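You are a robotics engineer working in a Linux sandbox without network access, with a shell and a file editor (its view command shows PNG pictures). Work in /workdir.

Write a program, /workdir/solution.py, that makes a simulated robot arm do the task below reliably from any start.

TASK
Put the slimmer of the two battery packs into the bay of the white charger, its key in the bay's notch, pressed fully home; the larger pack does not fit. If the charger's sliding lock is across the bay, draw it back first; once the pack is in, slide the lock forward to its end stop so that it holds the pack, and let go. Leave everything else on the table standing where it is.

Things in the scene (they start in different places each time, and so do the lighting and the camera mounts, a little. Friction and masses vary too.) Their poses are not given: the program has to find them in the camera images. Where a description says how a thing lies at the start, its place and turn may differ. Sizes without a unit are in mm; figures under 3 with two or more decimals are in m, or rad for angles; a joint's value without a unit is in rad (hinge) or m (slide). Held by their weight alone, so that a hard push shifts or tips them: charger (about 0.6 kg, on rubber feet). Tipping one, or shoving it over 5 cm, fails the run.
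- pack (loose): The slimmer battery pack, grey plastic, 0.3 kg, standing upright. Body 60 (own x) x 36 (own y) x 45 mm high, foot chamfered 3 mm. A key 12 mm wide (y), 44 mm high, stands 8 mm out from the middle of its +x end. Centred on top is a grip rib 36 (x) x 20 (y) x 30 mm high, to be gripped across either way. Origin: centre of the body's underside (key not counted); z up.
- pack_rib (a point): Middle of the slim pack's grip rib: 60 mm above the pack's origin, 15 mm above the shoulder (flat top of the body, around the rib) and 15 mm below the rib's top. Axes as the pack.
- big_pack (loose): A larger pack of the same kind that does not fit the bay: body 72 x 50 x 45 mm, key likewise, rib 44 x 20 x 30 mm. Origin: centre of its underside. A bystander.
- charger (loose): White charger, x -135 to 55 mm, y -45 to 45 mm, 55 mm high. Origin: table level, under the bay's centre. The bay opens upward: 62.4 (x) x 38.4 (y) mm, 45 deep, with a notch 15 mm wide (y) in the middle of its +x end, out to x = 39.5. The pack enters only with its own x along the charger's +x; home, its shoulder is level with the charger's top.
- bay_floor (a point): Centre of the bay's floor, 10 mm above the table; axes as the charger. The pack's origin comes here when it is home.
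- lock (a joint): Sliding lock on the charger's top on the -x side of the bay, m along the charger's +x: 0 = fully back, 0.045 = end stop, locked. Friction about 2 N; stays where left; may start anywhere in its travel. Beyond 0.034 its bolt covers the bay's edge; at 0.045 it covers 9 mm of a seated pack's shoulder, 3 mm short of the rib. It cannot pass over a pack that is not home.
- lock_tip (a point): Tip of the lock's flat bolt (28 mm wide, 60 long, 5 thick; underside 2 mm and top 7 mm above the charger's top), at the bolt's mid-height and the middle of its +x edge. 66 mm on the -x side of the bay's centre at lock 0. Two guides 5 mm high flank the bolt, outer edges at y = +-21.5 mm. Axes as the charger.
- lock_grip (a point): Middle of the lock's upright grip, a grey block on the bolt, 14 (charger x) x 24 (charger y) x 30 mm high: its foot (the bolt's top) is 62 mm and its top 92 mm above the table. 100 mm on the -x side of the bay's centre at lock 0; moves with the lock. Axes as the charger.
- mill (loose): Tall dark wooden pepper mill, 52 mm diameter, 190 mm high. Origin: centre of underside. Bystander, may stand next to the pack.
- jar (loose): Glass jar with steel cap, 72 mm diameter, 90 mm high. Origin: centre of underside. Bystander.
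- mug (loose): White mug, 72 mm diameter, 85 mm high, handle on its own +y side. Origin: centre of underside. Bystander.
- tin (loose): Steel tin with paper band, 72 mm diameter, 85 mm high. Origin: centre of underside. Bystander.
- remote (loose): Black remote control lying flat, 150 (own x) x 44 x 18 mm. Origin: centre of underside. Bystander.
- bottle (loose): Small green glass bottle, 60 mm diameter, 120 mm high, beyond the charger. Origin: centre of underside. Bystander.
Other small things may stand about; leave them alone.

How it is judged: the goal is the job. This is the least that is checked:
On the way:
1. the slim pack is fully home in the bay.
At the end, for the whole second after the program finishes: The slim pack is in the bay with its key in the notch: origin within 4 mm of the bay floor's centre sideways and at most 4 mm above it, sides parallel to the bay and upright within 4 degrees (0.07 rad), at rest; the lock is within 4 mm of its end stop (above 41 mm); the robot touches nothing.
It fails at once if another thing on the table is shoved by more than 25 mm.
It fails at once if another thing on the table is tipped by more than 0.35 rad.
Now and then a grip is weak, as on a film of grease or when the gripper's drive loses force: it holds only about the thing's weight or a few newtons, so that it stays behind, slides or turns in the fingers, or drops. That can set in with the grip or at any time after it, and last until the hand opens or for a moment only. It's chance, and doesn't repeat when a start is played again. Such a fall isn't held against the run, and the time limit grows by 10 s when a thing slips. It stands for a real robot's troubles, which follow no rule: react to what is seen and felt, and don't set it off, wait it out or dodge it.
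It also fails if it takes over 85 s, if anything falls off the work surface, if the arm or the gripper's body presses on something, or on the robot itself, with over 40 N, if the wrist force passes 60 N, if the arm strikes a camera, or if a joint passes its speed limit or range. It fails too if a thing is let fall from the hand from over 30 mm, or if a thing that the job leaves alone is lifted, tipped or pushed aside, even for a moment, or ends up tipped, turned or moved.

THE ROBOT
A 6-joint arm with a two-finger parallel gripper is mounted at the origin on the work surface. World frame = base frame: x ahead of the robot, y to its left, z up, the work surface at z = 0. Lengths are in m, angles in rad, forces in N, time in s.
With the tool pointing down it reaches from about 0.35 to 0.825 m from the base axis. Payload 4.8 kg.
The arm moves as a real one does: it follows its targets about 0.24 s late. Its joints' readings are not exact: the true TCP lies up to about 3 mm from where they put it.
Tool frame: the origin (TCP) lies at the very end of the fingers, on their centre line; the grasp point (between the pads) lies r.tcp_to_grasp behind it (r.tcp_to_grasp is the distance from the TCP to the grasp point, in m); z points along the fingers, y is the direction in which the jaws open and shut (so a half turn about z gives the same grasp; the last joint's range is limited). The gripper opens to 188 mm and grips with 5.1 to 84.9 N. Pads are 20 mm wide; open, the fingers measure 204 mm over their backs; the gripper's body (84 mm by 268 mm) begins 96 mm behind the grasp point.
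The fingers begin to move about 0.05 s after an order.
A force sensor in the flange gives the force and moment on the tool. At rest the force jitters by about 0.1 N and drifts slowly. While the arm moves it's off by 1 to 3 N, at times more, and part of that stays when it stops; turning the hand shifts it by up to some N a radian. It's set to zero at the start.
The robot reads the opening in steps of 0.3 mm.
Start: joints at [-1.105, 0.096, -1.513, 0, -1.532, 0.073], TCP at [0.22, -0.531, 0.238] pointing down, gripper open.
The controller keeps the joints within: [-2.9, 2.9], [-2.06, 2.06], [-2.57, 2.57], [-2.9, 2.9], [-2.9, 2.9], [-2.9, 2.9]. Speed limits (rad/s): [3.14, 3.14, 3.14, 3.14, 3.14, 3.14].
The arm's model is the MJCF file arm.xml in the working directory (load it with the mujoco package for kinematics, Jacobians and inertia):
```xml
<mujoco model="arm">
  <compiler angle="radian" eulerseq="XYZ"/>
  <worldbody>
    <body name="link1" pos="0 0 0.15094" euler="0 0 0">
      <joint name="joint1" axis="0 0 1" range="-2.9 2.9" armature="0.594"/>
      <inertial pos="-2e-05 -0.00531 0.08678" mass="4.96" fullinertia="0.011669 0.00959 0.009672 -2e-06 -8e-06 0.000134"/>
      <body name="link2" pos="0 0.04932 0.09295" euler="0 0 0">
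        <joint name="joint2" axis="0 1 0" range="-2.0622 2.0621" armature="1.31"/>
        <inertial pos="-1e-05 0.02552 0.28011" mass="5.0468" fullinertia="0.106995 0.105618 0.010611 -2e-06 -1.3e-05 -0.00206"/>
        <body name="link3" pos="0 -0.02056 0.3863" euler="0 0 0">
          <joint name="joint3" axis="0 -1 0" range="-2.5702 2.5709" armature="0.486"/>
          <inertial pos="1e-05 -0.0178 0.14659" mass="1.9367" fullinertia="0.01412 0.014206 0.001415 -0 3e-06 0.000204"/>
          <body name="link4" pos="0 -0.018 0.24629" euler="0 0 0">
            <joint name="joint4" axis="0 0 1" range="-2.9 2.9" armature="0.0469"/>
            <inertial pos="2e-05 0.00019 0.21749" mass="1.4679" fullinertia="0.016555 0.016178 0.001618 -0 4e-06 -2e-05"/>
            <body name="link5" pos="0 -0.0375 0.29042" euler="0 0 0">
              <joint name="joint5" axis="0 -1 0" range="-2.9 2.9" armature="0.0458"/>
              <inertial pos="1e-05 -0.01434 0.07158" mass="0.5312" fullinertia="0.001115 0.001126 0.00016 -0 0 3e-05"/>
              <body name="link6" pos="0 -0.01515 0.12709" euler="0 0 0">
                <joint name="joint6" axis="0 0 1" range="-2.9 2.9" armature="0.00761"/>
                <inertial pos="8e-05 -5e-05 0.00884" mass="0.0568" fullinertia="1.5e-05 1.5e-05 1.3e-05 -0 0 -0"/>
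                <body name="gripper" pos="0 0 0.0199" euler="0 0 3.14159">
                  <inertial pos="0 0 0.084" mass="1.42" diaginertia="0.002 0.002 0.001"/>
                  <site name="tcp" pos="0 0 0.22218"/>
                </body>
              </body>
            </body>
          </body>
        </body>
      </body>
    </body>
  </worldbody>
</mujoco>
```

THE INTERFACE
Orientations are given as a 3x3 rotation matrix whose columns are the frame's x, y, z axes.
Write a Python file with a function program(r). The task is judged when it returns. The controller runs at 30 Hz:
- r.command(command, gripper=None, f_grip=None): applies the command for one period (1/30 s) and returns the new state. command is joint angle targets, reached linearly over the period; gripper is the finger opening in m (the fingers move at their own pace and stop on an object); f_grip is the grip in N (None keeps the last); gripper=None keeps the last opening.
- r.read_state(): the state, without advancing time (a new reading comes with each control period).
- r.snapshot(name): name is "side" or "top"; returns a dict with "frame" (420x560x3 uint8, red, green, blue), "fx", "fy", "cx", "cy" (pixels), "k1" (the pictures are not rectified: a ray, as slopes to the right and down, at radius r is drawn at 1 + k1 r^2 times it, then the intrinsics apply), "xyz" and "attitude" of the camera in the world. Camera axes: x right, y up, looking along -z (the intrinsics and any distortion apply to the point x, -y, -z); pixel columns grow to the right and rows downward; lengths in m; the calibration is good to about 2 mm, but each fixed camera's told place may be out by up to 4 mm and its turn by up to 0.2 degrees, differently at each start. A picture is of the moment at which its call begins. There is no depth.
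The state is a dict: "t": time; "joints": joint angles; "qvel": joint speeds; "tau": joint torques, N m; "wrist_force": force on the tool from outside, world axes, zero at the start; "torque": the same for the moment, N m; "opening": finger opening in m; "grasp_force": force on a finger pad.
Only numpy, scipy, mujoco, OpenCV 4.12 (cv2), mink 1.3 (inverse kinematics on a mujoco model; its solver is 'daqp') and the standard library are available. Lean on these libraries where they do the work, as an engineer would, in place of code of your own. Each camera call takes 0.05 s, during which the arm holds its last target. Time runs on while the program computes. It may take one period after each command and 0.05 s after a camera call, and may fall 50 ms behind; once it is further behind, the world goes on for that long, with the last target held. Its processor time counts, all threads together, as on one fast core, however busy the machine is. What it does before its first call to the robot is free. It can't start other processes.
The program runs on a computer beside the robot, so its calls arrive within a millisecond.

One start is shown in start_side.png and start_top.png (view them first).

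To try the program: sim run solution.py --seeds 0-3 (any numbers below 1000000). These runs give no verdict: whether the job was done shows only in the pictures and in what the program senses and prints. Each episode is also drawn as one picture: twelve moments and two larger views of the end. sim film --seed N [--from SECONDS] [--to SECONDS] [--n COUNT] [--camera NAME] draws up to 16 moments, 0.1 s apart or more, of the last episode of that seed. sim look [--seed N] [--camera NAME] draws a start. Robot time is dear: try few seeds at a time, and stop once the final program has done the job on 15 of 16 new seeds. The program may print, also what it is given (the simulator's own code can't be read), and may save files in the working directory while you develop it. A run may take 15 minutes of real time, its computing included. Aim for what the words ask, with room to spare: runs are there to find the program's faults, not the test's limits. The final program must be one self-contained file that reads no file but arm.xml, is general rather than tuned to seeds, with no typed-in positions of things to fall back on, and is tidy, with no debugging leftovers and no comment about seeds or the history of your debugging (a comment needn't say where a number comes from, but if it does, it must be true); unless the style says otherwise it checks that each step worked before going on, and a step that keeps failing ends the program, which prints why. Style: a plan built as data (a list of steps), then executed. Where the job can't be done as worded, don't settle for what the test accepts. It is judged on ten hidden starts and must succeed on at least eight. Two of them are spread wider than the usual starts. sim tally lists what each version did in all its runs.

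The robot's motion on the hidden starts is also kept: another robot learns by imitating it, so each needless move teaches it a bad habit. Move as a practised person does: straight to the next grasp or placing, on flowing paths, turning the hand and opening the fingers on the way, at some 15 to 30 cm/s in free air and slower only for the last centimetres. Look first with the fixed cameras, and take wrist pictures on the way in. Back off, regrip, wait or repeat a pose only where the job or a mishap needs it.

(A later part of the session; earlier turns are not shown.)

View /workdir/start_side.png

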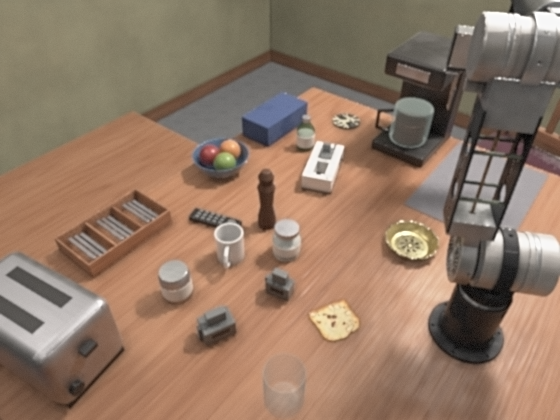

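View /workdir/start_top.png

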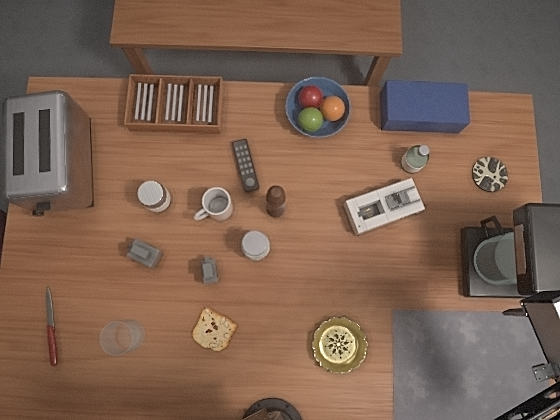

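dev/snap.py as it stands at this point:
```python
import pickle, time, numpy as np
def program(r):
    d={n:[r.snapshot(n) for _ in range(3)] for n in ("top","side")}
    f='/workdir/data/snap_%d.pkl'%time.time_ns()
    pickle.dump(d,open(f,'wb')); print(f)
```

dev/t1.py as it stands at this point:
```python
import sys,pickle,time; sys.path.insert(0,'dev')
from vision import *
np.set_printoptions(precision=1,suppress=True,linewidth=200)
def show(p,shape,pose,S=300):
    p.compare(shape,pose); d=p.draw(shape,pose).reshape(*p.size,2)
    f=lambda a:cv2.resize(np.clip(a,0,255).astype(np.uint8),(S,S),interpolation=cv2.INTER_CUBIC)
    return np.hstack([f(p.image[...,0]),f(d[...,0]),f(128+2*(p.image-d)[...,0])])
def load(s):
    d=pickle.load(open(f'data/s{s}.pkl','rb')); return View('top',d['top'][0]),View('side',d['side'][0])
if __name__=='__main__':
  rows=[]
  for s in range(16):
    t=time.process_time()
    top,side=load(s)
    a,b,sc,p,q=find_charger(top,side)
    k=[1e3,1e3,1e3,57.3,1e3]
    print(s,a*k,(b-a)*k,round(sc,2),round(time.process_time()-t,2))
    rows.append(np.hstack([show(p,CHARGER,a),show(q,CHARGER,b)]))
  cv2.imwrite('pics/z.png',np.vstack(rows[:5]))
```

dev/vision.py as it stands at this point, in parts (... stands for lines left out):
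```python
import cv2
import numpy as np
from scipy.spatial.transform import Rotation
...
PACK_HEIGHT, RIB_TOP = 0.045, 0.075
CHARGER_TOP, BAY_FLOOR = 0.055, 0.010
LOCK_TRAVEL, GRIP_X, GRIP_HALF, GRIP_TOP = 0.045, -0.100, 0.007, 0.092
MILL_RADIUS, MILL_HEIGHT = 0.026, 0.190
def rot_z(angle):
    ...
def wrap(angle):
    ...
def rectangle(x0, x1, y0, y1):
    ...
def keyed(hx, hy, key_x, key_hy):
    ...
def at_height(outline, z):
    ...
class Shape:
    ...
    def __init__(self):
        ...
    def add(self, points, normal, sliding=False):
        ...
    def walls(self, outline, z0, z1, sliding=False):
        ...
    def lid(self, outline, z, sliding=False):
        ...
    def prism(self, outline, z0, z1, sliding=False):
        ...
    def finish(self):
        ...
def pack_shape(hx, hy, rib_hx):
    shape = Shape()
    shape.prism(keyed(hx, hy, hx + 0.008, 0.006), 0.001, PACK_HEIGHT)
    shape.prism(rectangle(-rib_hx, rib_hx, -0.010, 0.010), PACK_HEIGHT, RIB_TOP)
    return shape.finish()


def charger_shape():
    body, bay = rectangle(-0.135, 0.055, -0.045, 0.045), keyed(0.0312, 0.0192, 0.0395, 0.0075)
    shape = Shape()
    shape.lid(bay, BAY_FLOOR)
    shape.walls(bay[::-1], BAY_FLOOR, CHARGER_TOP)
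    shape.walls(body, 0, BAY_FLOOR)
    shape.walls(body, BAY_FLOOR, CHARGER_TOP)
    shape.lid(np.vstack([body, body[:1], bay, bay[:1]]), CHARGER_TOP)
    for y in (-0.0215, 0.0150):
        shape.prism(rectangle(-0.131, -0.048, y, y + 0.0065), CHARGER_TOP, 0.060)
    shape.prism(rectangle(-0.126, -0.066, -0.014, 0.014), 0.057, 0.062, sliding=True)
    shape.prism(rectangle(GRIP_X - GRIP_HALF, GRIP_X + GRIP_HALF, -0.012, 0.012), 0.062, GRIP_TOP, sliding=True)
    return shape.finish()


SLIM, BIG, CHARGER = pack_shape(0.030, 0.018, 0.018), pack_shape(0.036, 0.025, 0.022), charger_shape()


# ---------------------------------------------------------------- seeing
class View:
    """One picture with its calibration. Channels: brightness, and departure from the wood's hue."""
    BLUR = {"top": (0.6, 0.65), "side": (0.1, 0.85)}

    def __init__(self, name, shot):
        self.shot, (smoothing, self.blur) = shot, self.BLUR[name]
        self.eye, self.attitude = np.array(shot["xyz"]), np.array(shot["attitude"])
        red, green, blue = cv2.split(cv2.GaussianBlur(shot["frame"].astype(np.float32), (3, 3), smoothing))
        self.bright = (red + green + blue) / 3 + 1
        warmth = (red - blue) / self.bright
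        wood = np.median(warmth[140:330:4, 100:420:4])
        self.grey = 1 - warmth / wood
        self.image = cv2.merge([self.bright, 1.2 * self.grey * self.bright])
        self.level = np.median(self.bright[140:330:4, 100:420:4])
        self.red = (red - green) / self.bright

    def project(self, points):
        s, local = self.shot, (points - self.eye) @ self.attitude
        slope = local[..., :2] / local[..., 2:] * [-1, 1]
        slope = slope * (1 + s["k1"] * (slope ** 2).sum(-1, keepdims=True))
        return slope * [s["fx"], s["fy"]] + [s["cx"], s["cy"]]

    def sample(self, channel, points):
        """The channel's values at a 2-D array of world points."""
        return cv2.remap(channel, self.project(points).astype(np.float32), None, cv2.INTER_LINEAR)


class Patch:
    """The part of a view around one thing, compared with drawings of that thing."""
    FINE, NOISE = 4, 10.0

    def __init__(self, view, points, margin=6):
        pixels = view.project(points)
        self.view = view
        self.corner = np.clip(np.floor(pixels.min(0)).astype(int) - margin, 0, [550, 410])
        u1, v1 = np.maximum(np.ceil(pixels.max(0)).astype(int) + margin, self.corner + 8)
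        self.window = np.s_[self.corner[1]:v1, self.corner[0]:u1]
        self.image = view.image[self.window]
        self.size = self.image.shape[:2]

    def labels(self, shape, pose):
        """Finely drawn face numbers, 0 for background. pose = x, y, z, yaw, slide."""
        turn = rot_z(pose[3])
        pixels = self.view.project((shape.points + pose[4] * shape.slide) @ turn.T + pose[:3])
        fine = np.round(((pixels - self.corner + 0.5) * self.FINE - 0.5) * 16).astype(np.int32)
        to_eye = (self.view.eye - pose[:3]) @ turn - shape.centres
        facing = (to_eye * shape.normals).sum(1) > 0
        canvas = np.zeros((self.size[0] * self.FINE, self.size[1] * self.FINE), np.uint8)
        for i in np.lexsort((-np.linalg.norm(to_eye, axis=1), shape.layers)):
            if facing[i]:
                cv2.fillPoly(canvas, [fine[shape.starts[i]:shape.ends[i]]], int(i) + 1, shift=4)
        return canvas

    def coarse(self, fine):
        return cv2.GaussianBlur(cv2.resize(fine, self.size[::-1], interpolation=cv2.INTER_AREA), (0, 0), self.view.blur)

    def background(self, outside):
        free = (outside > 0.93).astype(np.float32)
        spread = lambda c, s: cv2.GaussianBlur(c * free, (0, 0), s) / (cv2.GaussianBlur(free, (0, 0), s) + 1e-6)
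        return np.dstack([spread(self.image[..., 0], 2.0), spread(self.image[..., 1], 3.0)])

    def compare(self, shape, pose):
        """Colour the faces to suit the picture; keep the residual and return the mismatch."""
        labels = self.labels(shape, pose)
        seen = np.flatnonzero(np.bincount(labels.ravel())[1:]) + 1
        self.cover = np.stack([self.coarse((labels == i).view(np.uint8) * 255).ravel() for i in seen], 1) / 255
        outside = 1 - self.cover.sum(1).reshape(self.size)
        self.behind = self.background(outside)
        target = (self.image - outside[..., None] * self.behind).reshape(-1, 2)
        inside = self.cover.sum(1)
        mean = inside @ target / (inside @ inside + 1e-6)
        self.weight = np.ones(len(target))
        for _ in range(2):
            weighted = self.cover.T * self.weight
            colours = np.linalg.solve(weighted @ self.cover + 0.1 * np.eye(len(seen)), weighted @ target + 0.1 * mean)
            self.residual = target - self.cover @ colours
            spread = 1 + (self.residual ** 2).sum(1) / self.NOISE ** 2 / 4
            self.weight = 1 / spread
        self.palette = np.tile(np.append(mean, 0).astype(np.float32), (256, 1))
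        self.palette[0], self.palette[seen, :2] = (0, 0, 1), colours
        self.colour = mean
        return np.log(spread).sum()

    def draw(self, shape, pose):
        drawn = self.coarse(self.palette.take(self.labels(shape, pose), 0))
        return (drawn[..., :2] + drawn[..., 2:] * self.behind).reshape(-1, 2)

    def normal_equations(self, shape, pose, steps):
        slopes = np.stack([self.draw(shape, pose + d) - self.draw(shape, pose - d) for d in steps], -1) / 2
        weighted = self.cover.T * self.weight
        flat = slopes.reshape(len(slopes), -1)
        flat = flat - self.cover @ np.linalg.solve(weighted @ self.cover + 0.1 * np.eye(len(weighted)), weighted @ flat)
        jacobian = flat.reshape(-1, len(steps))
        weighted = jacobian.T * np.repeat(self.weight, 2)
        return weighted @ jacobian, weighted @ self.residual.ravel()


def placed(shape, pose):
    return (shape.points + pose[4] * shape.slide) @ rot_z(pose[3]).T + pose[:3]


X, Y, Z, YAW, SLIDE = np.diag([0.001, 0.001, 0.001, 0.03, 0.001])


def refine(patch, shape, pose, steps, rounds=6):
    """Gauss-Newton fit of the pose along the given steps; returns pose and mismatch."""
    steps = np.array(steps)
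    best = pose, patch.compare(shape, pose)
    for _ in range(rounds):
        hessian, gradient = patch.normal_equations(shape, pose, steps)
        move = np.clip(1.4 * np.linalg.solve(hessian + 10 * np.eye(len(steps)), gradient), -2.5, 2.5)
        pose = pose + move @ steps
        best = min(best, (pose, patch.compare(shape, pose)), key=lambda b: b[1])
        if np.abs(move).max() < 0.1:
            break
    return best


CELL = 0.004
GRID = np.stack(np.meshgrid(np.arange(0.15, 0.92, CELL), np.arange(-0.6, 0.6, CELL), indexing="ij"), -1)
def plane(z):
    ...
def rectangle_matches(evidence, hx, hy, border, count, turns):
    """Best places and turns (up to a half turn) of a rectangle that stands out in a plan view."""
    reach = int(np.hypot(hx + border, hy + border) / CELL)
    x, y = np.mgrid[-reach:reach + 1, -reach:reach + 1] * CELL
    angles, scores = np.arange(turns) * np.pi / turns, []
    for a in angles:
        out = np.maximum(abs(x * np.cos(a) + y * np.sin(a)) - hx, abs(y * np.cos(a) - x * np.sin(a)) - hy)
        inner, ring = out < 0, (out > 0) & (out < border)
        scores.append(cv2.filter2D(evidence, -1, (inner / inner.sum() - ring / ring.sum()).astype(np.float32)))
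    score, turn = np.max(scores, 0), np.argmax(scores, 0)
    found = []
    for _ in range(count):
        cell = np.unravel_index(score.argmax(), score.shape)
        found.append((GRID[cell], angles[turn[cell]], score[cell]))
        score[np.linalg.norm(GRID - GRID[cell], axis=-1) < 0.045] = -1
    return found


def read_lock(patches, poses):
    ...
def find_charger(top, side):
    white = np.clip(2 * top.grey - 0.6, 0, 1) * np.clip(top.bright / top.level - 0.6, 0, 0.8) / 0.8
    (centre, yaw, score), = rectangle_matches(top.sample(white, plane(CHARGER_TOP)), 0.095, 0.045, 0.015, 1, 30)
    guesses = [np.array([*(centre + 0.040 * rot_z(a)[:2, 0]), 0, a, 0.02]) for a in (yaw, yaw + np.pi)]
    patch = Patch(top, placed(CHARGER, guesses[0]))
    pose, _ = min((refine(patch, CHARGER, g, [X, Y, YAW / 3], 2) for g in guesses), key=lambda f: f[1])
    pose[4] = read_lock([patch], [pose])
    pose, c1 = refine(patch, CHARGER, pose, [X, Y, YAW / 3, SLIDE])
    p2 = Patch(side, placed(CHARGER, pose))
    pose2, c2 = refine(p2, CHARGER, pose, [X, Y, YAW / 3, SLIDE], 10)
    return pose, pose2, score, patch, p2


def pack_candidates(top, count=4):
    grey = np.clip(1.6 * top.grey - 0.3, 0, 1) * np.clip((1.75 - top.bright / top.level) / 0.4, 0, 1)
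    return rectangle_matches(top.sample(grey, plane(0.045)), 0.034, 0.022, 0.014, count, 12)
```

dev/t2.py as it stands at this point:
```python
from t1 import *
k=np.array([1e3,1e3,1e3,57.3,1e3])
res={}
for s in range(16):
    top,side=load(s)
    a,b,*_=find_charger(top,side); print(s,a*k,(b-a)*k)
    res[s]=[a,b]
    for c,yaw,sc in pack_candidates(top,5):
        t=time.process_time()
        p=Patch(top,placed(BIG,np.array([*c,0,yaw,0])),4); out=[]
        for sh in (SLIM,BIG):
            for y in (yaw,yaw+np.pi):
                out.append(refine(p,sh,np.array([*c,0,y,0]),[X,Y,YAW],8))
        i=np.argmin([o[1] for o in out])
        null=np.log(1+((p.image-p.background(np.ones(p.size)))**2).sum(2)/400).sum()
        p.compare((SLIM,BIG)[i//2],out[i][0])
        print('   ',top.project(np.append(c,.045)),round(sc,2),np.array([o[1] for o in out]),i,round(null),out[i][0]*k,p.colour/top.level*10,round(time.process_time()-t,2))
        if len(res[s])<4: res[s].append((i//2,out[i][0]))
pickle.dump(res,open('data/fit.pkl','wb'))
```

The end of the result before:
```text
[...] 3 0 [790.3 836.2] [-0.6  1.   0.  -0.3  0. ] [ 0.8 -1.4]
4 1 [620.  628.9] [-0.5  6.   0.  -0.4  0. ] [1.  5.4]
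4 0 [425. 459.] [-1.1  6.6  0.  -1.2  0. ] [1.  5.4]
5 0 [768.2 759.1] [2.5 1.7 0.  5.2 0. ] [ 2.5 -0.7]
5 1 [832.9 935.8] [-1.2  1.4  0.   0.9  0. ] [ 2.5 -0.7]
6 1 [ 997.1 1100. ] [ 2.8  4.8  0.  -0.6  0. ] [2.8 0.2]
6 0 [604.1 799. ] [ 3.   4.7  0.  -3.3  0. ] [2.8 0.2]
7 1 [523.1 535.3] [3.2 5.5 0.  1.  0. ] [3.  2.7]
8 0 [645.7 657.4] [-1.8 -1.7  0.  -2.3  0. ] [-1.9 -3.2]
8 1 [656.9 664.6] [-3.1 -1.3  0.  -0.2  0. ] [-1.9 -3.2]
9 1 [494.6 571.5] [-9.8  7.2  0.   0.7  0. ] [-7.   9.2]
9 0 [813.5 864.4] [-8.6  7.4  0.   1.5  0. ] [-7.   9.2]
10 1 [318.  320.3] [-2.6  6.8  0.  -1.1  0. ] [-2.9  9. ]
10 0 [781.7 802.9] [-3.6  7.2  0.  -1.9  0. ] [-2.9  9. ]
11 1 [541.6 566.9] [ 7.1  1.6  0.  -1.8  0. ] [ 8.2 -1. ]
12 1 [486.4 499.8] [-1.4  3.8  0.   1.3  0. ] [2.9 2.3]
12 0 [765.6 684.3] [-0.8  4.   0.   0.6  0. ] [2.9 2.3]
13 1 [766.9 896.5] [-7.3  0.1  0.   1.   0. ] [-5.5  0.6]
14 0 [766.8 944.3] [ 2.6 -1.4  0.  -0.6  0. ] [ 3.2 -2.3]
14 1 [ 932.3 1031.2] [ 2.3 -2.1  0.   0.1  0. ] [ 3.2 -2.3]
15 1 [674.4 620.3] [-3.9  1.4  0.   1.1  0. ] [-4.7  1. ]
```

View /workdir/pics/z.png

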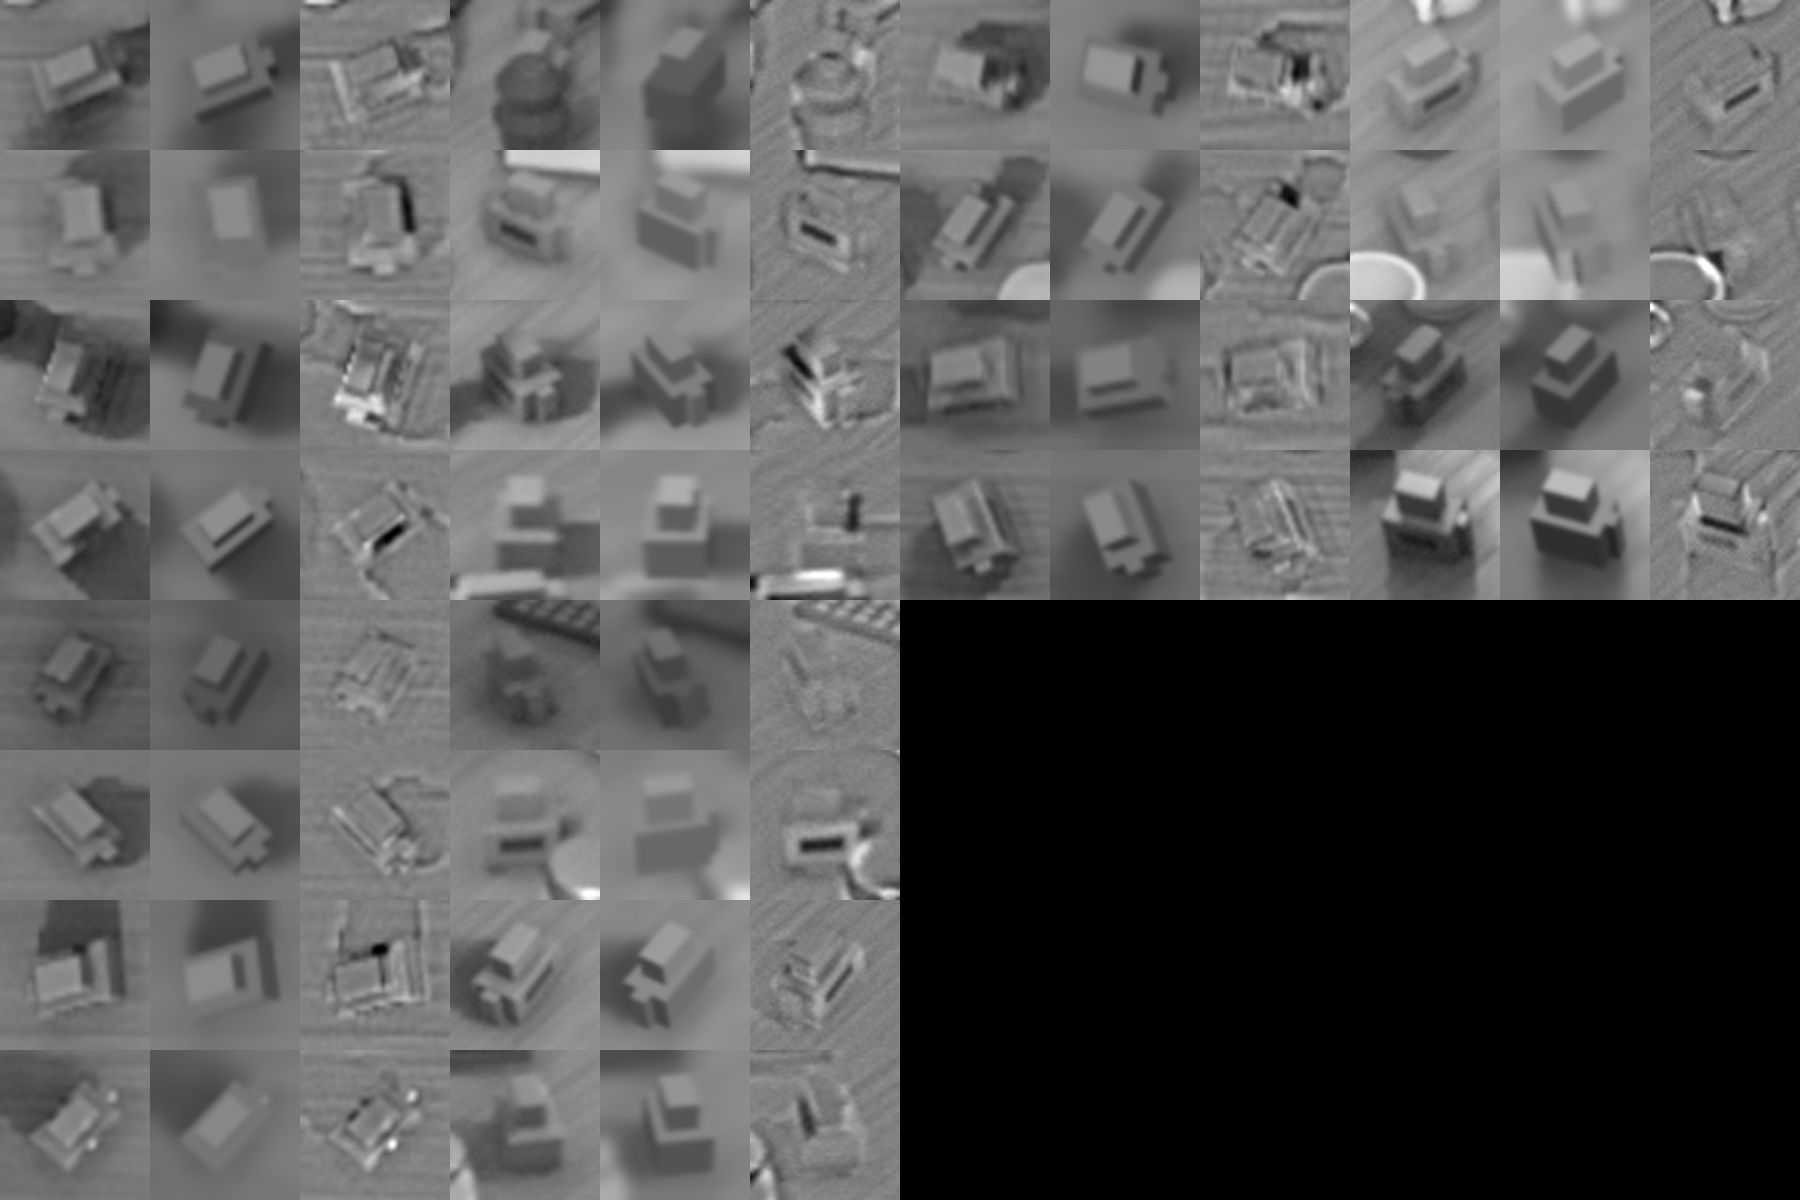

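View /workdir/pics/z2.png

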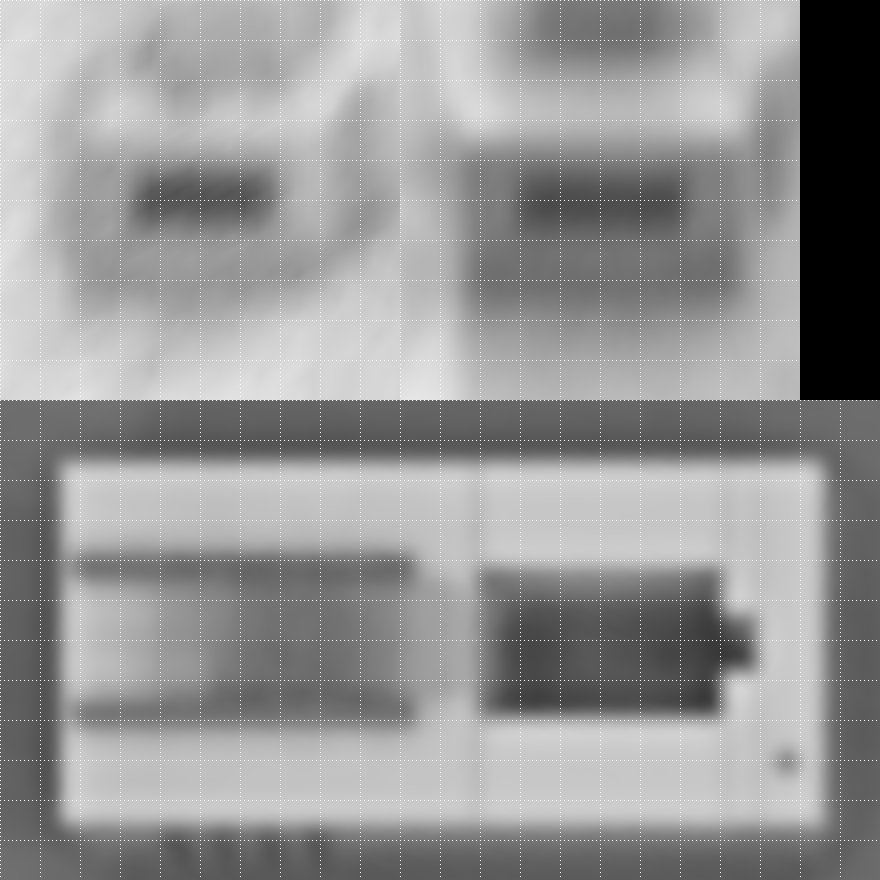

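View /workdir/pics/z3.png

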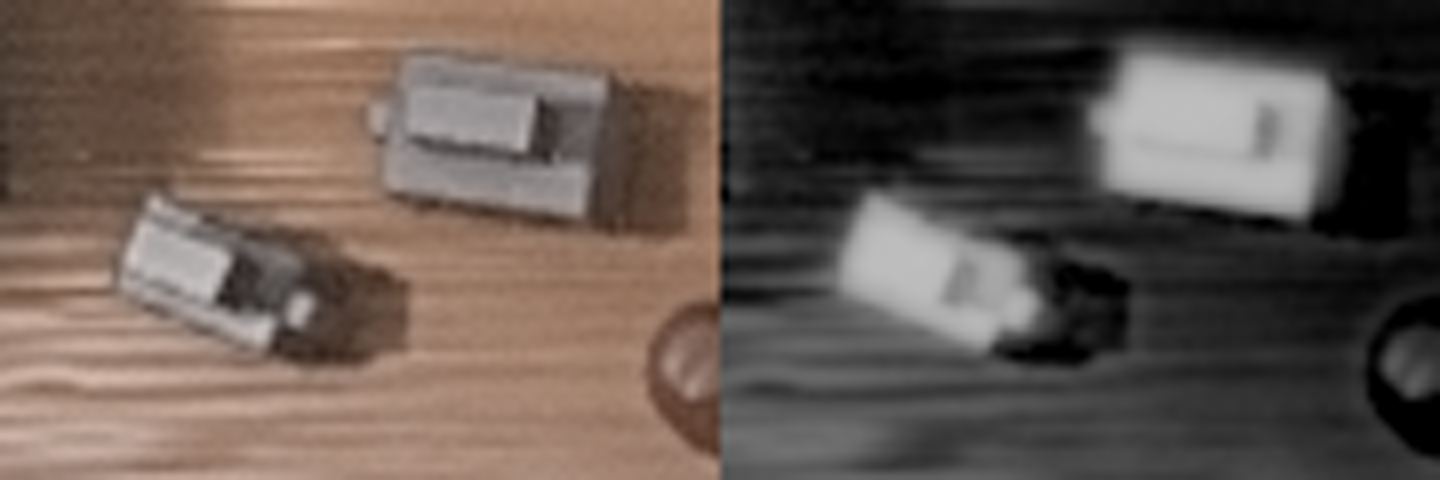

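```bash
cd /workdir; sed -i 's/range(3)/range(1)/' dev/snap.py; sim run dev/snap.py --seeds 16-47 > log.txt
python - <<'E'
import re,os
t=open('log.txt').read()
for s,f in re.findall(r'seed (\d+):.*?(/workdir/data/snap_\d+.pkl)',t,re.S): os.rename(f,f'data/s{s}.pkl')
s=open('dev/vision.py').read()
a=s.index('class View'); b=s.index('def placed')
s=s[:a]+'''class View:
    """One picture with its calibration. Channels: brightness, and greyness (0 on wood, 1 on grey)."""
    SMOOTHING = {"top": 0.6, "side": 0.1}
    BLUR = {"top": (0.65, 1.0), "side": (0.85, 1.2)}
    GAIN = (10.0, 8.0)

    def __init__(self, name, shot):
        self.shot, self.blur = shot, self.BLUR[name]
        self.eye, self.attitude = np.array(shot["xyz"]), np.array(shot["attitude"])
        red, green, blue = cv2.split(cv2.GaussianBlur(shot["frame"].astype(np.float32), (3, 3), self.SMOOTHING[name]))
        bright = (red + green + blue) / 3 + 1
        warmth = (red - blue) / bright
        table = np.s_[140:330:4, 100:420:4]
        self.bright = bright / np.median(bright[table])
        self.grey = 1 - warmth / np.median(warmth[table])
        self.image = cv2.merge([self.GAIN[0] * self.bright, self.GAIN[1] * self.grey])

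    def project(self, points):
        s, local = self.shot, (points - self.eye) @ self.attitude
        slope = local[..., :2] / local[..., 2:] * [-1, 1]
        slope = slope * (1 + s["k1"] * (slope ** 2).sum(-1, keepdims=True))
        return slope * [s["fx"], s["fy"]] + [s["cx"], s["cy"]]

    def sample(self, channel, points):
        """The channel's values at a 2-D array of world points."""
        return cv2.remap(channel, self.project(points).astype(np.float32), None, cv2.INTER_LINEAR)


class Patch:
    """The part of a view around one thing, compared with drawings of that thing."""
    FINE = 4
    SPREAD = (2.0, 3.0)

    def __init__(self, view, points, margin=6):
        pixels = view.project(points)
        self.view = view
        self.corner = np.clip(np.floor(pixels.min(0)).astype(int) - margin, 0, [550, 410])
        u1, v1 = np.maximum(np.ceil(pixels.max(0)).astype(int) + margin, self.corner + 8)
        self.image = view.image[self.corner[1]:v1, self.corner[0]:u1].transpose(2, 0, 1)
        self.size = self.image.shape[1:]

    def labels(self, shape, pose):
        """Finely drawn face numbers, 0 for background. pose = x, y, z, yaw, slide."""
        pixels = self.view.project(placed(shape, pose))
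        fine = np.round(((pixels - self.corner + 0.5) * self.FINE - 0.5) * 16).astype(np.int32)
        to_eye = (self.view.eye - pose[:3]) @ rot_z(pose[3]) - shape.centres
        facing = (to_eye * shape.normals).sum(1) > 0
        order = np.lexsort((-np.linalg.norm(to_eye, axis=1), shape.layers))
        canvas = np.zeros((self.size[0] * self.FINE, self.size[1] * self.FINE), np.uint8)
        for i in order[facing[order]]:
            cv2.fillPoly(canvas, [fine[shape.starts[i]:shape.ends[i]]], int(i) + 1, shift=4)
        return canvas

    def shrink(self, fine):
        return cv2.resize(fine, self.size[::-1], interpolation=cv2.INTER_AREA)

    def compare(self, shape, pose):
        """Colour the faces to suit the picture; keep the residual and return the mismatch."""
        labels = self.labels(shape, pose)
        seen = np.flatnonzero(np.bincount(labels.ravel(), minlength=2)[1:]) + 1
        sharp = np.dstack([self.shrink((labels == i).view(np.uint8) * 255) for i in (0, *seen)]) / np.float32(255)
        self.palette = np.zeros((256, 3), np.float32)
        self.palette[0, 2] = 1
        self.channels, mismatch = [], 0
        for c, image in enumerate(self.image):
            cover = blur(sharp, self.view.blur[c])
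            outside, cover = cover[..., 0], cover[..., 1:].reshape(outside_size(cover), -1)
            free = (outside > 0.9).astype(np.float32)
            behind = blur(image * free, self.SPREAD[c]) / (blur(free, self.SPREAD[c]) + 1e-6)
            target, inside = (image - outside * behind).ravel(), cover.sum(1)
            mean, weight = inside @ target / (inside @ inside + 1e-6), np.ones_like(target)
            for _ in range(2):
                weighted = cover.T * weight
                solver = np.linalg.inv(weighted @ cover + 0.1 * np.eye(len(seen), dtype=np.float32))
                colours = solver @ (weighted @ target + 0.1 * mean)
                residual = target - cover @ colours
                weight = 1 / (1 + residual ** 2 / 4)
            self.palette[1:, c], self.palette[seen, c] = mean, colours
            self.channels.append((behind, cover, solver @ weighted, weight, residual))
            mismatch -= np.log(weight).sum()
        return mismatch

    def draw(self, shape, pose):
        drawn = self.shrink(self.palette.take(self.labels(shape, pose), 0))
        return np.array([blur(drawn[..., c] + drawn[..., 2] * self.channels[c][0], self.view.blur[c]).ravel() for c in (0, 1)])

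    def normal_equations(self, shape, pose, steps):
        slopes = np.stack([self.draw(shape, pose + d) - self.draw(shape, pose - d) for d in steps], -1) / 2
        hessian = gradient = 0
        for slope, (_, cover, recolour, weight, residual) in zip(slopes, self.channels):
            slope = slope - cover @ (recolour @ slope)
            hessian, gradient = hessian + (slope.T * weight) @ slope, gradient + (slope.T * weight) @ residual
        return hessian, gradient


def blur(image, sigma):
    return cv2.GaussianBlur(image, (0, 0), sigma).reshape(image.shape)


'''.replace("outside_size(cover)","image.size")+s[b:]
s=s.replace("hessian + 10 * np.eye","hessian + 0.1 * np.eye").replace(" / top.level","").replace("1.4 * np.linalg","1.6 * np.linalg")
s=s.replace('''    shape.prism(rectangle(-rib_hx''','''    shape.layer += 1
    for side in (-1, 1):
        label = rectangle(-0.57 * hx, 0.57 * hx, 0.025, 0.037)
        shape.add(np.insert(label, 1, side * hy, 1), [0, side, 0])
    shape.prism(rectangle(-rib_hx''').replace("-0.131, -0.048","-0.131, -0.046")
s=s[:s.index('def pack_candidates')]+'''def pack_candidates(top, charger, count=4):
    grey = np.clip(1.8 * top.grey - 0.45, 0, 1) * np.clip((1.9 - top.bright) / 0.4, 0, 1)
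    return rectangle_matches(top.sample(grey, plane(0.045)), 0.032, 0.020, 0.014, count, 12)
'''
s=s.replace('''        scores.append(cv2.filter2D(evidence, -1, (inner / inner.sum() - ring / ring.sum()).astype(np.float32)))''','''        along = x * np.cos(a) + y * np.sin(a)
        mean = lambda part: cv2.filter2D(evidence, -1, (part / part.sum()).astype(np.float32))
        scores.append(mean(inner) - np.maximum(mean(ring & (along > 0)), mean(ring & (along < 0))))''')
open('dev/vision.py','w').write(s)
s=open('dev/t1.py').read()
a=s.index('def show');b=s.index('def load')
s=s[:a]+'''def show(p,shape,pose,S=300):
    p.compare(shape,pose); d=p.draw(shape,pose).reshape(2,*p.size)
    f=lambda a:cv2.resize(np.clip(a,0,255).astype(np.uint8),(S,S),interpolation=cv2.INTER_CUBIC)
    return np.hstack([f(p.image[0]*12),f(d[0]*12),f(p.image[1]*20+50),f(d[1]*20+50)])
'''+s[b:]
open('dev/t1.py','w').write(s)
E
cat > dev/t2.py <<'E'
from t1 import *
from multiprocessing import Pool
k=np.array([1e3,1e3,1e3,57.3,1e3])
def one(s):
    top,side=load(s)
    a,b,*_=find_charger(top,side); txt=f'{s} {a*k} {(b-a)*k}'
    res=[a,b]
    for n,(c,yaw,sc) in enumerate(pack_candidates(top,a,6)):
        p=Patch(top,placed(BIG,np.array([*c,0,yaw,0])),4); out=[];o2=[]
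        q=Patch(side,placed(BIG,np.array([*c,0,yaw,0])+(b-a)*[1,1,0,0,0]),4)
        for sh in (SLIM,BIG):
            for y in (yaw,yaw+np.pi):
                out.append(refine(p,sh,np.array([*c,0,y,0]),[X,Y,YAW],8))
                o2.append(refine(q,sh,out[-1][0]+(b-a)*[1,1,0,0,0],[X,Y],4))
        c1=np.array([o[1] for o in out]);c2=np.array([o[1] for o in o2])
        i=np.argmin(c1+c2)
        null=sum(np.log(1+(im-blur(im,sg))**2/4).sum() for im,sg in zip(p.image,p.SPREAD))
        if c1[i]/null<.8:
            txt+=f'\n    {n} {sc:.2f} {c1-c1[i]} {c2-c2[i]} {i} {c1[i]:.0f} {c1[i]/null:.2f} {out[i][0]*k}'
            res.append((i//2,out[i][0],o2[i][0],c1[i]/null))
    return txt,res
with Pool(4) as P: R=P.map(one,range(48))
for t,_ in R: print(t)
pickle.dump([r for _,r in R],open('data/fit.pkl','wb'))
E
OMP_NUM_THREADS=1 python dev/t2.py
```

```text
0 [ 490.8 -218.3    0.    63.9   14.5] [-7.8  3.9  0.   0.2  2.5]
    0 0.84 [ 43.6   0.  330.3 296.4] [  3.2   0.  107.4 147.9] 1 183 0.48 [527.4 121.6   0.  289.3   0. ]
    1 0.71 [156.6 155.7   0.   70.9] [128.1 120.9   0.   32. ] 2 221 0.51 [579.9  21.4   0.   89.1   0. ]
1 [ 550.9 -172.3    0.   117.6   -0.5] [ 1.3 -7.2  0.  -0.   6.8]
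    0 0.88 [ 36.6   0.  208.3 195.6] [ 18.2   0.  272.7 225.6] 1 150 0.60 [489.9 -34.1   0.  184.7   0. ]
    1 0.68 [111.9 105.9   0.   72.6] [-33.8 -19.6   0.    3. ] 2 193 0.57 [533.1  71.    0.  105.    0. ]
    2 0.66 [ 73.3   0.  307.2 294.4] [ 45.4   0.  150.7  53.3] 1 553 0.79 [845.5 -24.2   0.  175.4   0. ]
2 [519.1 -90.1   0.   68.3  29.4] [ 1.4  4.6  0.  -0.2  7.4]
    1 0.74 [178.6 164.1   0.   57. ] [141.2 150.2   0.   15.7] 2 205 0.44 [660.7 210.5   0.   87.4   0. ]
3 [ 576.2 -264.4    0.    96.3   27.7] [ 0.6 -1.4  0.   0.   3.8]
    0 0.77 [ 48.7   0.  316.2 302. ] [ 20.1   0.  264.3 296. ] 1 164 0.48 [538.5  40.8   0.  307.6   0. ]
    1 0.72 [287.7 253.6   0.   73.2] [357.3 447.6   0.   87.6] 2 231 0.48 [477.6 131.6   0.   50.5   0. ]
    3 0.70 [ -2.    0.  224.9 214.9] [ 52.8   0.  263.  148.5] 1 504 0.80 [757.8  89.7   0.  181.2   0. ]
    4 0.69 [  9.9   0.  190.5 194.8] [ 61.    0.  157.5  57.1] 1 480 0.79 [700.6  89.8   0.  180.    0. ]
4 [482.6 -79.8   0.   67.4  34.8] [0.9 5.2 0.  0.8 1.5]
    0 0.81 [ 38.    0.  190.4 190.6] [ 23.8   0.  215.9 175.8] 1 87 0.33 [664.6 156.5   0.  155.5   0. ]
    1 0.68 [ 27.1   0.  350.8 278.1] [33.   0.  82.  21.9] 1 558 0.77 [845.8 -33.5   0.  176.9   0. ]
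    2 0.66 [111.1 112.3  13.2   0. ] [151.7 152.3  -1.1   0. ] 3 211 0.46 [578.8 296.8   0.  199.6   0. ]
5 [ 574.4 -209.2    0.    79.2   28.9] [ 2.3 -0.8  0.   0.2  3.2]
    0 0.76 [ 66.6   0.  256.3 244.6] [  4.8   0.  200.7 202.1] 1 117 0.38 [566.5 -22.4   0.  223.9   0. ]
    3 0.66 [60.7 71.3  0.  52.1] [309.  297.9   0.   53.5] 2 314 0.77 [425.7 325.5   0.   12.4   0. ]
6 [ 443.5 -154.3    0.    84.6   16.1] [ 2.3  0.6  0.  -0.4  1.4]
    0 0.85 [  0.   46.8 321.7 346.1] [  0.  115.2 582.7 732.1] 0 178 0.47 [357.  384.4   0.  102.9   0. ]
    3 0.67 [ 48.2   0.  296.1 267.6] [ 14.9   0.  130.8  35.3] 1 357 0.69 [854.9 -32.9   0.  183.7   0. ]
    4 0.66 [58.1 69.5  0.  16. ] [200.2 170.9   0.   57.7] 2 209 0.69 [597.6 347.9   0.   78.4   0. ]
7 [ 658.7 -166.5    0.    75.9    5.6] [3.6 2.1 0.  0.  1.5]
    1 0.76 [119.7 113.9   0.   61.5] [119.  117.    0.    1.5] 2 190 0.56 [465.9  48.2   0.   11.2   0. ]
    2 0.71 [ 17.    0.  333.  335.4] [111.8   0.  631.3 583.1] 1 562 0.80 [326.  459.3   0.  177.7   0. ]
8 [ 577.7 -221.5    0.   108.2   32.1] [-1.5 -3.9  0.   0.1  1.3]
    0 0.79 [ 58.4   0.  275.8 242.7] [ -0.6   0.  254.3 284.5] 1 142 0.45 [459.6  84.7   0.  319.8   0. ]
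    1 0.70 [167.  165.6   0.   20.6] [110.7 156.2   0.   15.1] 2 151 0.40 [563.9   6.1   0.   42.5   0. ]
9 [ 527.1 -150.2    0.   107.5    5. ] [-6.9  9.7  0.   0.1 14.2]
    0 0.83 [ 47.5   0.  260.9 238.7] [ 26.5   0.  245.6 245.1] 1 245 0.76 [452.1 263.8   0.  259.    0. ]
    1 0.69 [  0.   93.6 197.6 200.7] [  0.   96.2 184.7 316. ] 0 366 0.75 [ 651.4 -279.8    0.    95.5    0. ]
    5 0.65 [166.4 171.4   0.   61.2] [254.7 238.6   0.   39.8] 2 185 0.46 [588.8 322.    0.  112.9   0. ]
10 [ 667.  -226.2    0.    71.2   14.6] [-2.9  9.2  0.   0.1  1.7]
    0 0.74 [  0.   62.  277.1 271. ] [  0.   23.8 261.5 375.8] 0 271 0.62 [478.3 240.7   0.  150.    0. ]
    1 0.72 [111.6 111.6   0.   50.8] [34.7 33.   0.   1.8] 2 123 0.45 [556.3  16.7   0.  125.1   0. ]
    4 0.67 [ 59.5   0.  363.2 327. ] [ 47.   0. 113.  34.] 1 572 0.79 [850.  -33.1   0.  176.3   0. ]
11 [ 480.7 -225.     0.    64.8   10.7] [ 7.9 -0.8  0.  -0.6  0.6]
    0 0.84 [ 50.3   0.  185.2 169.6] [ 34.8   0.  304.5 306.7] 1 134 0.50 [421.8 352.1   0.  282.7   0. ]
    1 0.71 [155.5 171.7   0.   33.3] [108.6  98.7   0.   28.4] 2 172 0.50 [428.4 172.3   0.   54.4   0. ]
    5 0.67 [  5.3   0.  170.5 163.3] [ 67.6   0.  228.2 131. ] 1 315 0.70 [748.8  35.3   0.  171.6   0. ]
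12 [ 637.6 -177.2    0.    72.9   28.6] [ 2.9  2.3  0.   1.  -0.3]
    0 0.90 [  0.    4.6 214.2 239.1] [  0.   69.8 415.3 538.6] 0 201 0.53 [478.5 313.    0.   97.6   0. ]
    1 0.72 [205.1 205.3   0.   31.2] [169.9 128.4   0.   25.7] 2 166 0.38 [411.7 200.    0.  103.2   0. ]
13 [ 561.1 -192.3    0.    78.    33.8] [-5.8  0.5  0.   0.2  9. ]
    0 0.72 [147.1 186.5   0.   46.4] [311.  319.4   0.   74.8] 2 202 0.45 [578.7 324.5   0.   82.    0. ]
14 [ 520.1 -295.9    0.   112.3   33. ] [ 4.2 -2.8  0.   0.2  3. ]
    0 0.80 [ 76.6   0.  316.6 313. ] [144.6   0.  638.7 507.4] 1 191 0.48 [482.3 362.8   0.  203.5   0. ]
    2 0.67 [141.3 166.9   0.   54.9] [197.5 203.8   0.   67.6] 2 272 0.64 [610.8 332.9   0.   42.4   0. ]
15 [ 660.  -160.3    0.    65.6   18.8] [-4.3  1.2  0.   0.1  0.8]
    2 0.67 [  0.   11.8 155.3 169.3] [  0.   62.9 335.9 307.8] 0 144 0.65 [651.6 203.1   0.   53.4   0. ]
    3 0.67 [126.2 122.8   0.   -2.4] [234.9 253.1   0.   81.2] 2 174 0.43 [460.3 361.5   0.  116.7   0. ]
16 [ 615.4 -161.8    0.    82.8   29.5] [ 7.8 -1.9  0.   0.1 -0.1]
    0 0.76 [  0.   24.9 215.  234.6] [  0.   44.1 328.6 327.1] 0 207 0.64 [520.8 145.4   0.   52.2   0. ]
    2 0.68 [175.5 179.4   0.   37.6] [177.1 194.9   0.   51.4] 2 313 0.64 [404.8 187.8   0.   50.4   0. ]
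    5 0.62 [ 13.2   0.  199.  192.4] [ 21.9   0.  308.9 153.8] 1 405 0.79 [673.1 118.8   0.  166.9   0. ]
17 [ 583.2 -215.6    0.    84.2   20. ] [ 8.3 -9.7  0.  -0.   1.4]
    0 0.86 [  0.   28.5 227.  229.5] [  0.   42.  309.4 386.4] 0 177 0.63 [573.9 321.6   0.   86.7   0. ]
    2 0.67 [ 77.8 114.    0.   49. ] [319.9 326.5   0.   78.6] 2 345 0.77 [420.7 326.2   0.   57.9   0. ]
18 [ 612.6 -190.1    0.    67.5   32. ] [-2.2  4.6  0.  -0.6  3.2]
    0 0.72 [ 33.    0.  188.8 179.1] [  6.1   0.  239.7 255.1] 1 122 0.48 [465.6 -64.    0.  317.4   0. ]
    1 0.72 [227.  228.9   0.   45.1] [181.5 183.1   0.   14.3] 2 155 0.37 [464.3  62.3   0.   16.3   0. ]
    4 0.67 [ 41.2   0.  365.8 302.8] [ 30.8   0.  115.8  25.3] 1 572 0.74 [849.9 -29.4   0.  177.3   0. ]
19 [463.4 -97.8   0.   66.8  20.2] [ 2.6 -6.3  0.   0.2  1.7]
    0 0.76 [125.5 126.5   0.   12.2] [233.8 244.2   0.   57.7] 2 132 0.47 [432.2 199.7   0.   75.    0. ]
    3 0.69 [ 26.    0.  186.9 169. ] [ 94.2   0.  586.3 577.3] 1 144 0.64 [482.1 399.4   0.  245.5   0. ]
    5 0.64 [  0.   13.1 264.1 250.8] [  0.   -8.3 227.1 117. ] 0 315 0.73 [691.4  87.1   0.    8.2   0. ]
20 [ 551.5 -271.3    0.    99.6   20. ] [ 4.7  1.4  0.   0.1 -2.4]
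    0 0.80 [  0.   53.  244.4 278.3] [  0.   53.4 271.9 288.2] 0 281 0.61 [631.8 250.5   0.  150.6   0. ]
    1 0.68 [ 12.    0.  230.8 214.9] [118.6   0.  309.2 203.7] 1 376 0.71 [749.3  75.3   0.  173.9   0. ]
    3 0.66 [ -8.    0.  161.9 159.8] [ 33.9   0.  117.5  75.3] 1 337 0.77 [674.   83.5   0.  174.2   0. ]
    4 0.65 [151.5 142.4   0.   31.9] [262.1 215.1   0.   28.3] 2 192 0.48 [432.2 277.6   0.   24.5   0. ]
21 [ 608.2 -207.2    0.    68.    -1.3] [-10.1  -0.2   0.   -0.2   0.9]
    5 0.62 [  0.   26.  253.2 251.8] [  0.   64.2 299.9 352.2] 0 179 0.76 [485.6 191.    0.  131.5   0. ]
22 [ 596.8 -109.5    0.   100.3   23.9] [-1.1  3.7  0.   0.1  1.2]
    0 0.88 [  0.   28.3 316.9 313.9] [  0.   72.9 271.2 359.9] 0 213 0.75 [565.4  98.6   0.   82.7   0. ]
    2 0.69 [ 96.1 109.2   0.   44.5] [126.2 169.7   0.   95.9] 2 325 0.70 [573.4 334.1   0.   82.3   0. ]
    4 0.65 [ -0.8   0.  213.2 198.4] [ 77.3   0.  248.9 174.2] 1 305 0.73 [742.5  91.2   0.  183.3   0. ]
23 [ 535.1 -190.3    0.    69.2   19.3] [-2.1  4.9  0.   0.4  0.9]
    0 0.77 [  0.   33.8 252.9 262.8] [  0.   31.1 296.4 301.8] 0 200 0.64 [542.8 -52.2   0.   30.4   0. ]
    2 0.67 [141.2 150.6   0.   71.6] [103.1 162.5   0.   96.5] 2 286 0.55 [409.4 141.9   0.  108.2   0. ]
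24 [ 481.7 -243.6    0.    92.    32.4] [  6.1 -12.6   0.    0.4   3.2]
    0 0.88 [ 73.6   0.  356.3 300.7] [ 24.1   0.  321.4 276.6] 1 170 0.47 [478.5 -10.2   0.  182.5   0. ]
    1 0.70 [175.7 176.4   0.   46.3] [134.1 116.5   0.   43. ] 2 221 0.57 [582.6  70.4   0.   54.1   0. ]
25 [ 430.1 -134.1    0.    84.2    1.8] [ 2.2  0.5  0.  -0.3 -0.9]
    0 0.82 [  0.   27.4 177.2 189.7] [  0.    1.6 344.1 250.7] 0 112 0.51 [492.9  58.1   0.  -11.2   0. ]
    1 0.70 [70.2 79.5  0.  16.9] [ 70.2 102.1   0.   67.2] 2 157 0.48 [579.  290.7   0.   78.2   0. ]
26 [ 550.4 -196.5    0.   103.7   20.4] [7.5 1.2 0.  0.  0.5]
    0 0.75 [  0.   38.6 237.4 250.9] [  0.   85.3 413.2 493. ] 0 177 0.58 [368.7 223.5   0.  132.    0. ]
    1 0.70 [ 85.3 107.3   0.   48.2] [ 74.5 112.6   0.   76.3] 2 274 0.62 [430.8 327.2   0.  122.4   0. ]
    3 0.68 [  6.1   0.  320.3 239.5] [-3.2  0.  96.7 23.8] 1 507 0.75 [845.5 -32.    0.  178.    0. ]
27 [ 494.1 -312.1    0.    81.5   24.7] [-8.3  5.9  0.  -0.4  0.6]
    0 0.89 [ 71.4   0.  350.8 318.9] [-13.    0.  330.6 353.9] 1 190 0.51 [684.7 210.7   0.  280.6   0. ]
    1 0.69 [88.5 84.7  0.  27.4] [151.1 209.    0.   74.6] 2 334 0.75 [436.9 221.9   0.   46.    0. ]
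28 [692.1 -42.4   0.   64.8   5.6] [-0.2 -0.4  0.  -0.   0.6]
    0 0.83 [ 59.3   0.  293.9 274.9] [ 24.9   0.  327.4 380.2] 1 152 0.35 [459.5 195.1   0.  287.9   0. ]
    1 0.76 [176.9 181.9   0.   60. ] [ 79.1 126.2   0.   89.5] 2 228 0.57 [398.2  10.9   0.   80.    0. ]
29 [ 526.1 -187.1    0.    78.3   31.1] [-6.2  3.4  0.  -0.3  3.8]
    0 0.84 [ 66.7   0.  313.4 249.7] [ 13.3   0.  272.1 307.7] 1 297 0.77 [498.4 252.4   0.  279.5   0. ]
    2 0.67 [180.8 200.4   0.   33. ] [321.7 392.8   0.   74.7] 2 253 0.57 [478.4 355.9   0.   54.4   0. ]
30 [ 509.7 -208.9    0.    97.1   40.7] [ 7.8 -2.1  0.   0.4  0.6]
    0 0.78 [187.5 183.3   0.   33.4] [194.7 170.7   0.   21.5] 2 138 0.41 [412.4  41.8   0.  102.3   0. ]
    1 0.72 [ 59.7   0.  199.  185. ] [ 30.2   0.  487.1 473.9] 1 205 0.67 [536.3 252.6   0.  235.5   0. ]
31 [ 628.7 -143.8    0.    90.    17.7] [-8.6 -2.2  0.  -0.2  1.6]
    0 0.81 [  0.   49.7 320.4 347.5] [  0.   48.2 291.7 319.6] 0 148 0.45 [432.   59.9   0.  107.3   0. ]
    1 0.69 [126.3 135.    0.   40.9] [127.  102.8   0.   33.7] 2 126 0.40 [612.8 188.3   0.   58.7   0. ]
32 [ 531.3 -165.5    0.    81.8   25.2] [ 2.4 -4.8  0.  -0.2  8.1]
    0 0.81 [  0.   20.9 213.2 230.7] [  0.   96.3 375.8 411. ] 0 204 0.75 [435.6 326.8   0.   80.    0. ]
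    3 0.67 [204.5 245.5   0.   56.4] [141.  133.1   0.   44.5] 2 308 0.57 [438.2  57.8   0.   59.1   0. ]
33 [ 507.1 -260.1    0.    77.8   30.1] [-5.5  4.7  0.   0.3  1.4]
    0 0.75 [ 56.1   0.  209.5 200.5] [ 13.7   0.  128.5 126.5] 1 284 0.66 [619.   66.8   0.  221.    0. ]
    2 0.69 [ 95.3 106.3   0.   27.6] [144.6 162.9   0.   41.5] 2 329 0.78 [586.3 347.2   0.   49.9   0. ]
    5 0.63 [ -9.1   0.  241.1 214.5] [ 50.    0.  138.   82.5] 1 422 0.73 [830.6  71.7   0.  192.3   0. ]
34 [ 555.4 -216.4    0.   100.3   42.5] [-2.6  1.4  0.   0.2  3. ]
    0 0.70 [22.9 22.4  0.  22.3] [ 84.2 112.2   0.   75.7] 2 198 0.72 [402.9 311.7   0.   74.4   0. ]
    1 0.68 [ 41.3   0.  208.4 184.9] [ 32.5   0.  379.8 340.9] 1 106 0.58 [502.2 -78.3   0.  190.2   0. ]
35 [ 464.2 -177.9    0.   117.4    2.2] [-5.4  4.   0.   0.   4.9]
    0 0.75 [128.6 138.8   0.   43. ] [151.6 139.5   0.   20.4] 2 190 0.67 [387.4  11.5   0.   38.8   0. ]
    1 0.74 [ 52.8   0.  234.3 203.7] [  8.8   0.  299.4 312. ] 1 151 0.53 [530.5 233.7   0.  330.    0. ]
    2 0.68 [ 60.4   0.  349.5 325.6] [29.1  0.  97.2 13.7] 1 407 0.69 [859.  -30.8   0.  185.2   0. ]
36 [ 508.9 -195.7    0.    86.2   17.2] [1.9 0.1 0.  0.  0.3]
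    0 0.86 [-25.1   0.  205.7 213.3] [ 27.4   0.  258.2 222.8] 1 176 0.71 [549.1  90.7   0.  185.9   0. ]
    1 0.74 [ 97.  109.2   0.   48.5] [69.  14.3  0.  37.4] 2 435 0.71 [541.2 272.7   0.   41.6   0. ]
37 [ 487.5 -109.4    0.   103.4   -3. ] [ 0.8 -1.5  0.   0.4  5. ]
    0 0.90 [  0.   25.9 249.4 254.6] [  0.   15.5 309.2 292.3] 0 219 0.66 [632.3 188.6   0.   -0.6   0. ]
    4 0.65 [101.3 110.7   0.   60.1] [134.5 147.6   0.   28.7] 2 334 0.67 [418.4 270.6   0.  122.8   0. ]
38 [ 457.2 -271.9    0.    99.3   43.4] [-3.5  0.7  0.   0.2  2.6]
    0 0.76 [ 63.8   0.  267.4 251.1] [ 32.4   0.  239.8 280.6] 1 251 0.78 [618.8 206.    0.  261.7   0. ]
    2 0.69 [143.4 160.2   0.   59.1] [124.1 138.4   0.    3.9] 2 197 0.53 [426.  160.1   0.   25.1   0. ]
39 [ 615.5 -224.7    0.    80.5   10.1] [ 1.3  1.4  0.   0.1 -0.1]
    0 0.79 [ 25.8   0.  274.9 274.4] [ -9.7   0.  212.7 295.2] 1 157 0.64 [475.6 -29.6   0.  254.4   0. ]
    1 0.74 [81.2 92.2  0.  33. ] [106.  119.7   0.   48.1] 2 219 0.68 [562.  181.3   0.   49.3   0. ]
40 [ 567.5 -184.     0.    66.3    4.2] [ 8.7 -3.8  0.  -0.4  1.8]
    0 0.70 [ 62.3   0.  242.7 218.7] [ 36.    0.  225.7 223.6] 1 148 0.55 [580.7  89.1   0.  222.    0. ]
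    1 0.69 [162.5 162.2   0.   59.5] [292.  307.7   0.   92.4] 2 345 0.73 [439.2 320.4   0.   58.4   0. ]
41 [ 562.6 -164.1    0.   110.4   14.3] [  5.7 -10.2   0.    0.4   0.1]
    0 0.74 [ 49.2   0.  325.2 291.2] [  3.    0.  148.7 171.4] 1 228 0.63 [670.7 -54.5   0.  245.1   0. ]
    1 0.70 [129.7 149.    0.   36.6] [106.8 125.    0.   20.4] 2 198 0.59 [579.7 144.9   0.   13.    0. ]
42 [ 512.3 -307.1    0.   102.9   30.1] [ 3.   0.7  0.  -0.   1.7]
    0 0.88 [  0.   48.8 196.7 214.4] [  0.   15.6 478.1 431.2] 0 147 0.55 [527.6 213.    0.   -1.1   0. ]
    5 0.63 [199.  202.1   0.   24.2] [226.8 261.6   0.   74.2] 2 297 0.57 [453.9 333.3   0.  117.5   0. ]
43 [ 527.5 -252.1    0.   111.1   17.9] [ 1.2 -7.2  0.  -0.   3.8]
    0 0.77 [ 32.1   0.  304.7 278.9] [  9.1   0.  220.6 250.5] 1 178 0.52 [513.9 125.6   0.  321.2   0. ]
    4 0.66 [161.3 140.2   0.   71.7] [103.5  99.7   0.   18.5] 2 199 0.53 [580.4  28.3   0.  101.2   0. ]
44 [ 579.3 -236.8    0.   118.6   38.1] [ 2.4 -6.4  0.  -0.1  3.3]
    0 0.91 [  0.   27.  289.8 302.9] [  0.   29.2 209.8 198.4] 0 171 0.53 [482.3  32.1   0.   -1.8   0. ]
    1 0.68 [222.2 172.5   0.   78. ] [258.5 264.7   0.   59.2] 2 239 0.48 [447.2 175.3   0.   55.    0. ]
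45 [ 470.7 -294.5    0.   109.5   40.6] [-3.2  5.1  0.   0.1  3.4]
    0 0.84 [ 81.9   0.  291.9 300. ] [ 25.2   0.  407.7 513.5] 1 270 0.62 [564.1 263.8   0.  290.5   0. ]
    2 0.66 [ 97.2 112.1   0.  -15. ] [167.7 179.1   0.   29.6] 2 282 0.61 [553.6 358.    0.    6.3   0. ]
46 [ 532.8 -212.7    0.    98.6   24.7] [ 2.8  0.8  0.  -0.2  3.3]
    0 0.78 [  0.   24.3 253.9 275.9] [  0.   54.6 332.1 342.6] 0 216 0.66 [444.4 284.8   0.   69.5   0. ]
47 [486.4 -37.3   0.   68.8  31.4] [-10.2  -1.2   0.    0.3   7.4]
    0 0.85 [  0.   20.7 311.3 327.4] [  0.  147.8 506.5 609.8] 0 283 0.69 [472.4 405.4   0.   92.9   0. ]
    1 0.72 [182.  179.6   0.   80.4] [132.1 226.2   0.   54.7] 2 338 0.59 [476.9 318.6   0.    1.1   0. ]
    5 0.67 [ -9.8   0.  193.8 201.1] [ 51.4   0.  270.5 162.3] 1 424 0.79 [714.6  57.5   0.  179.9   0. ]
```

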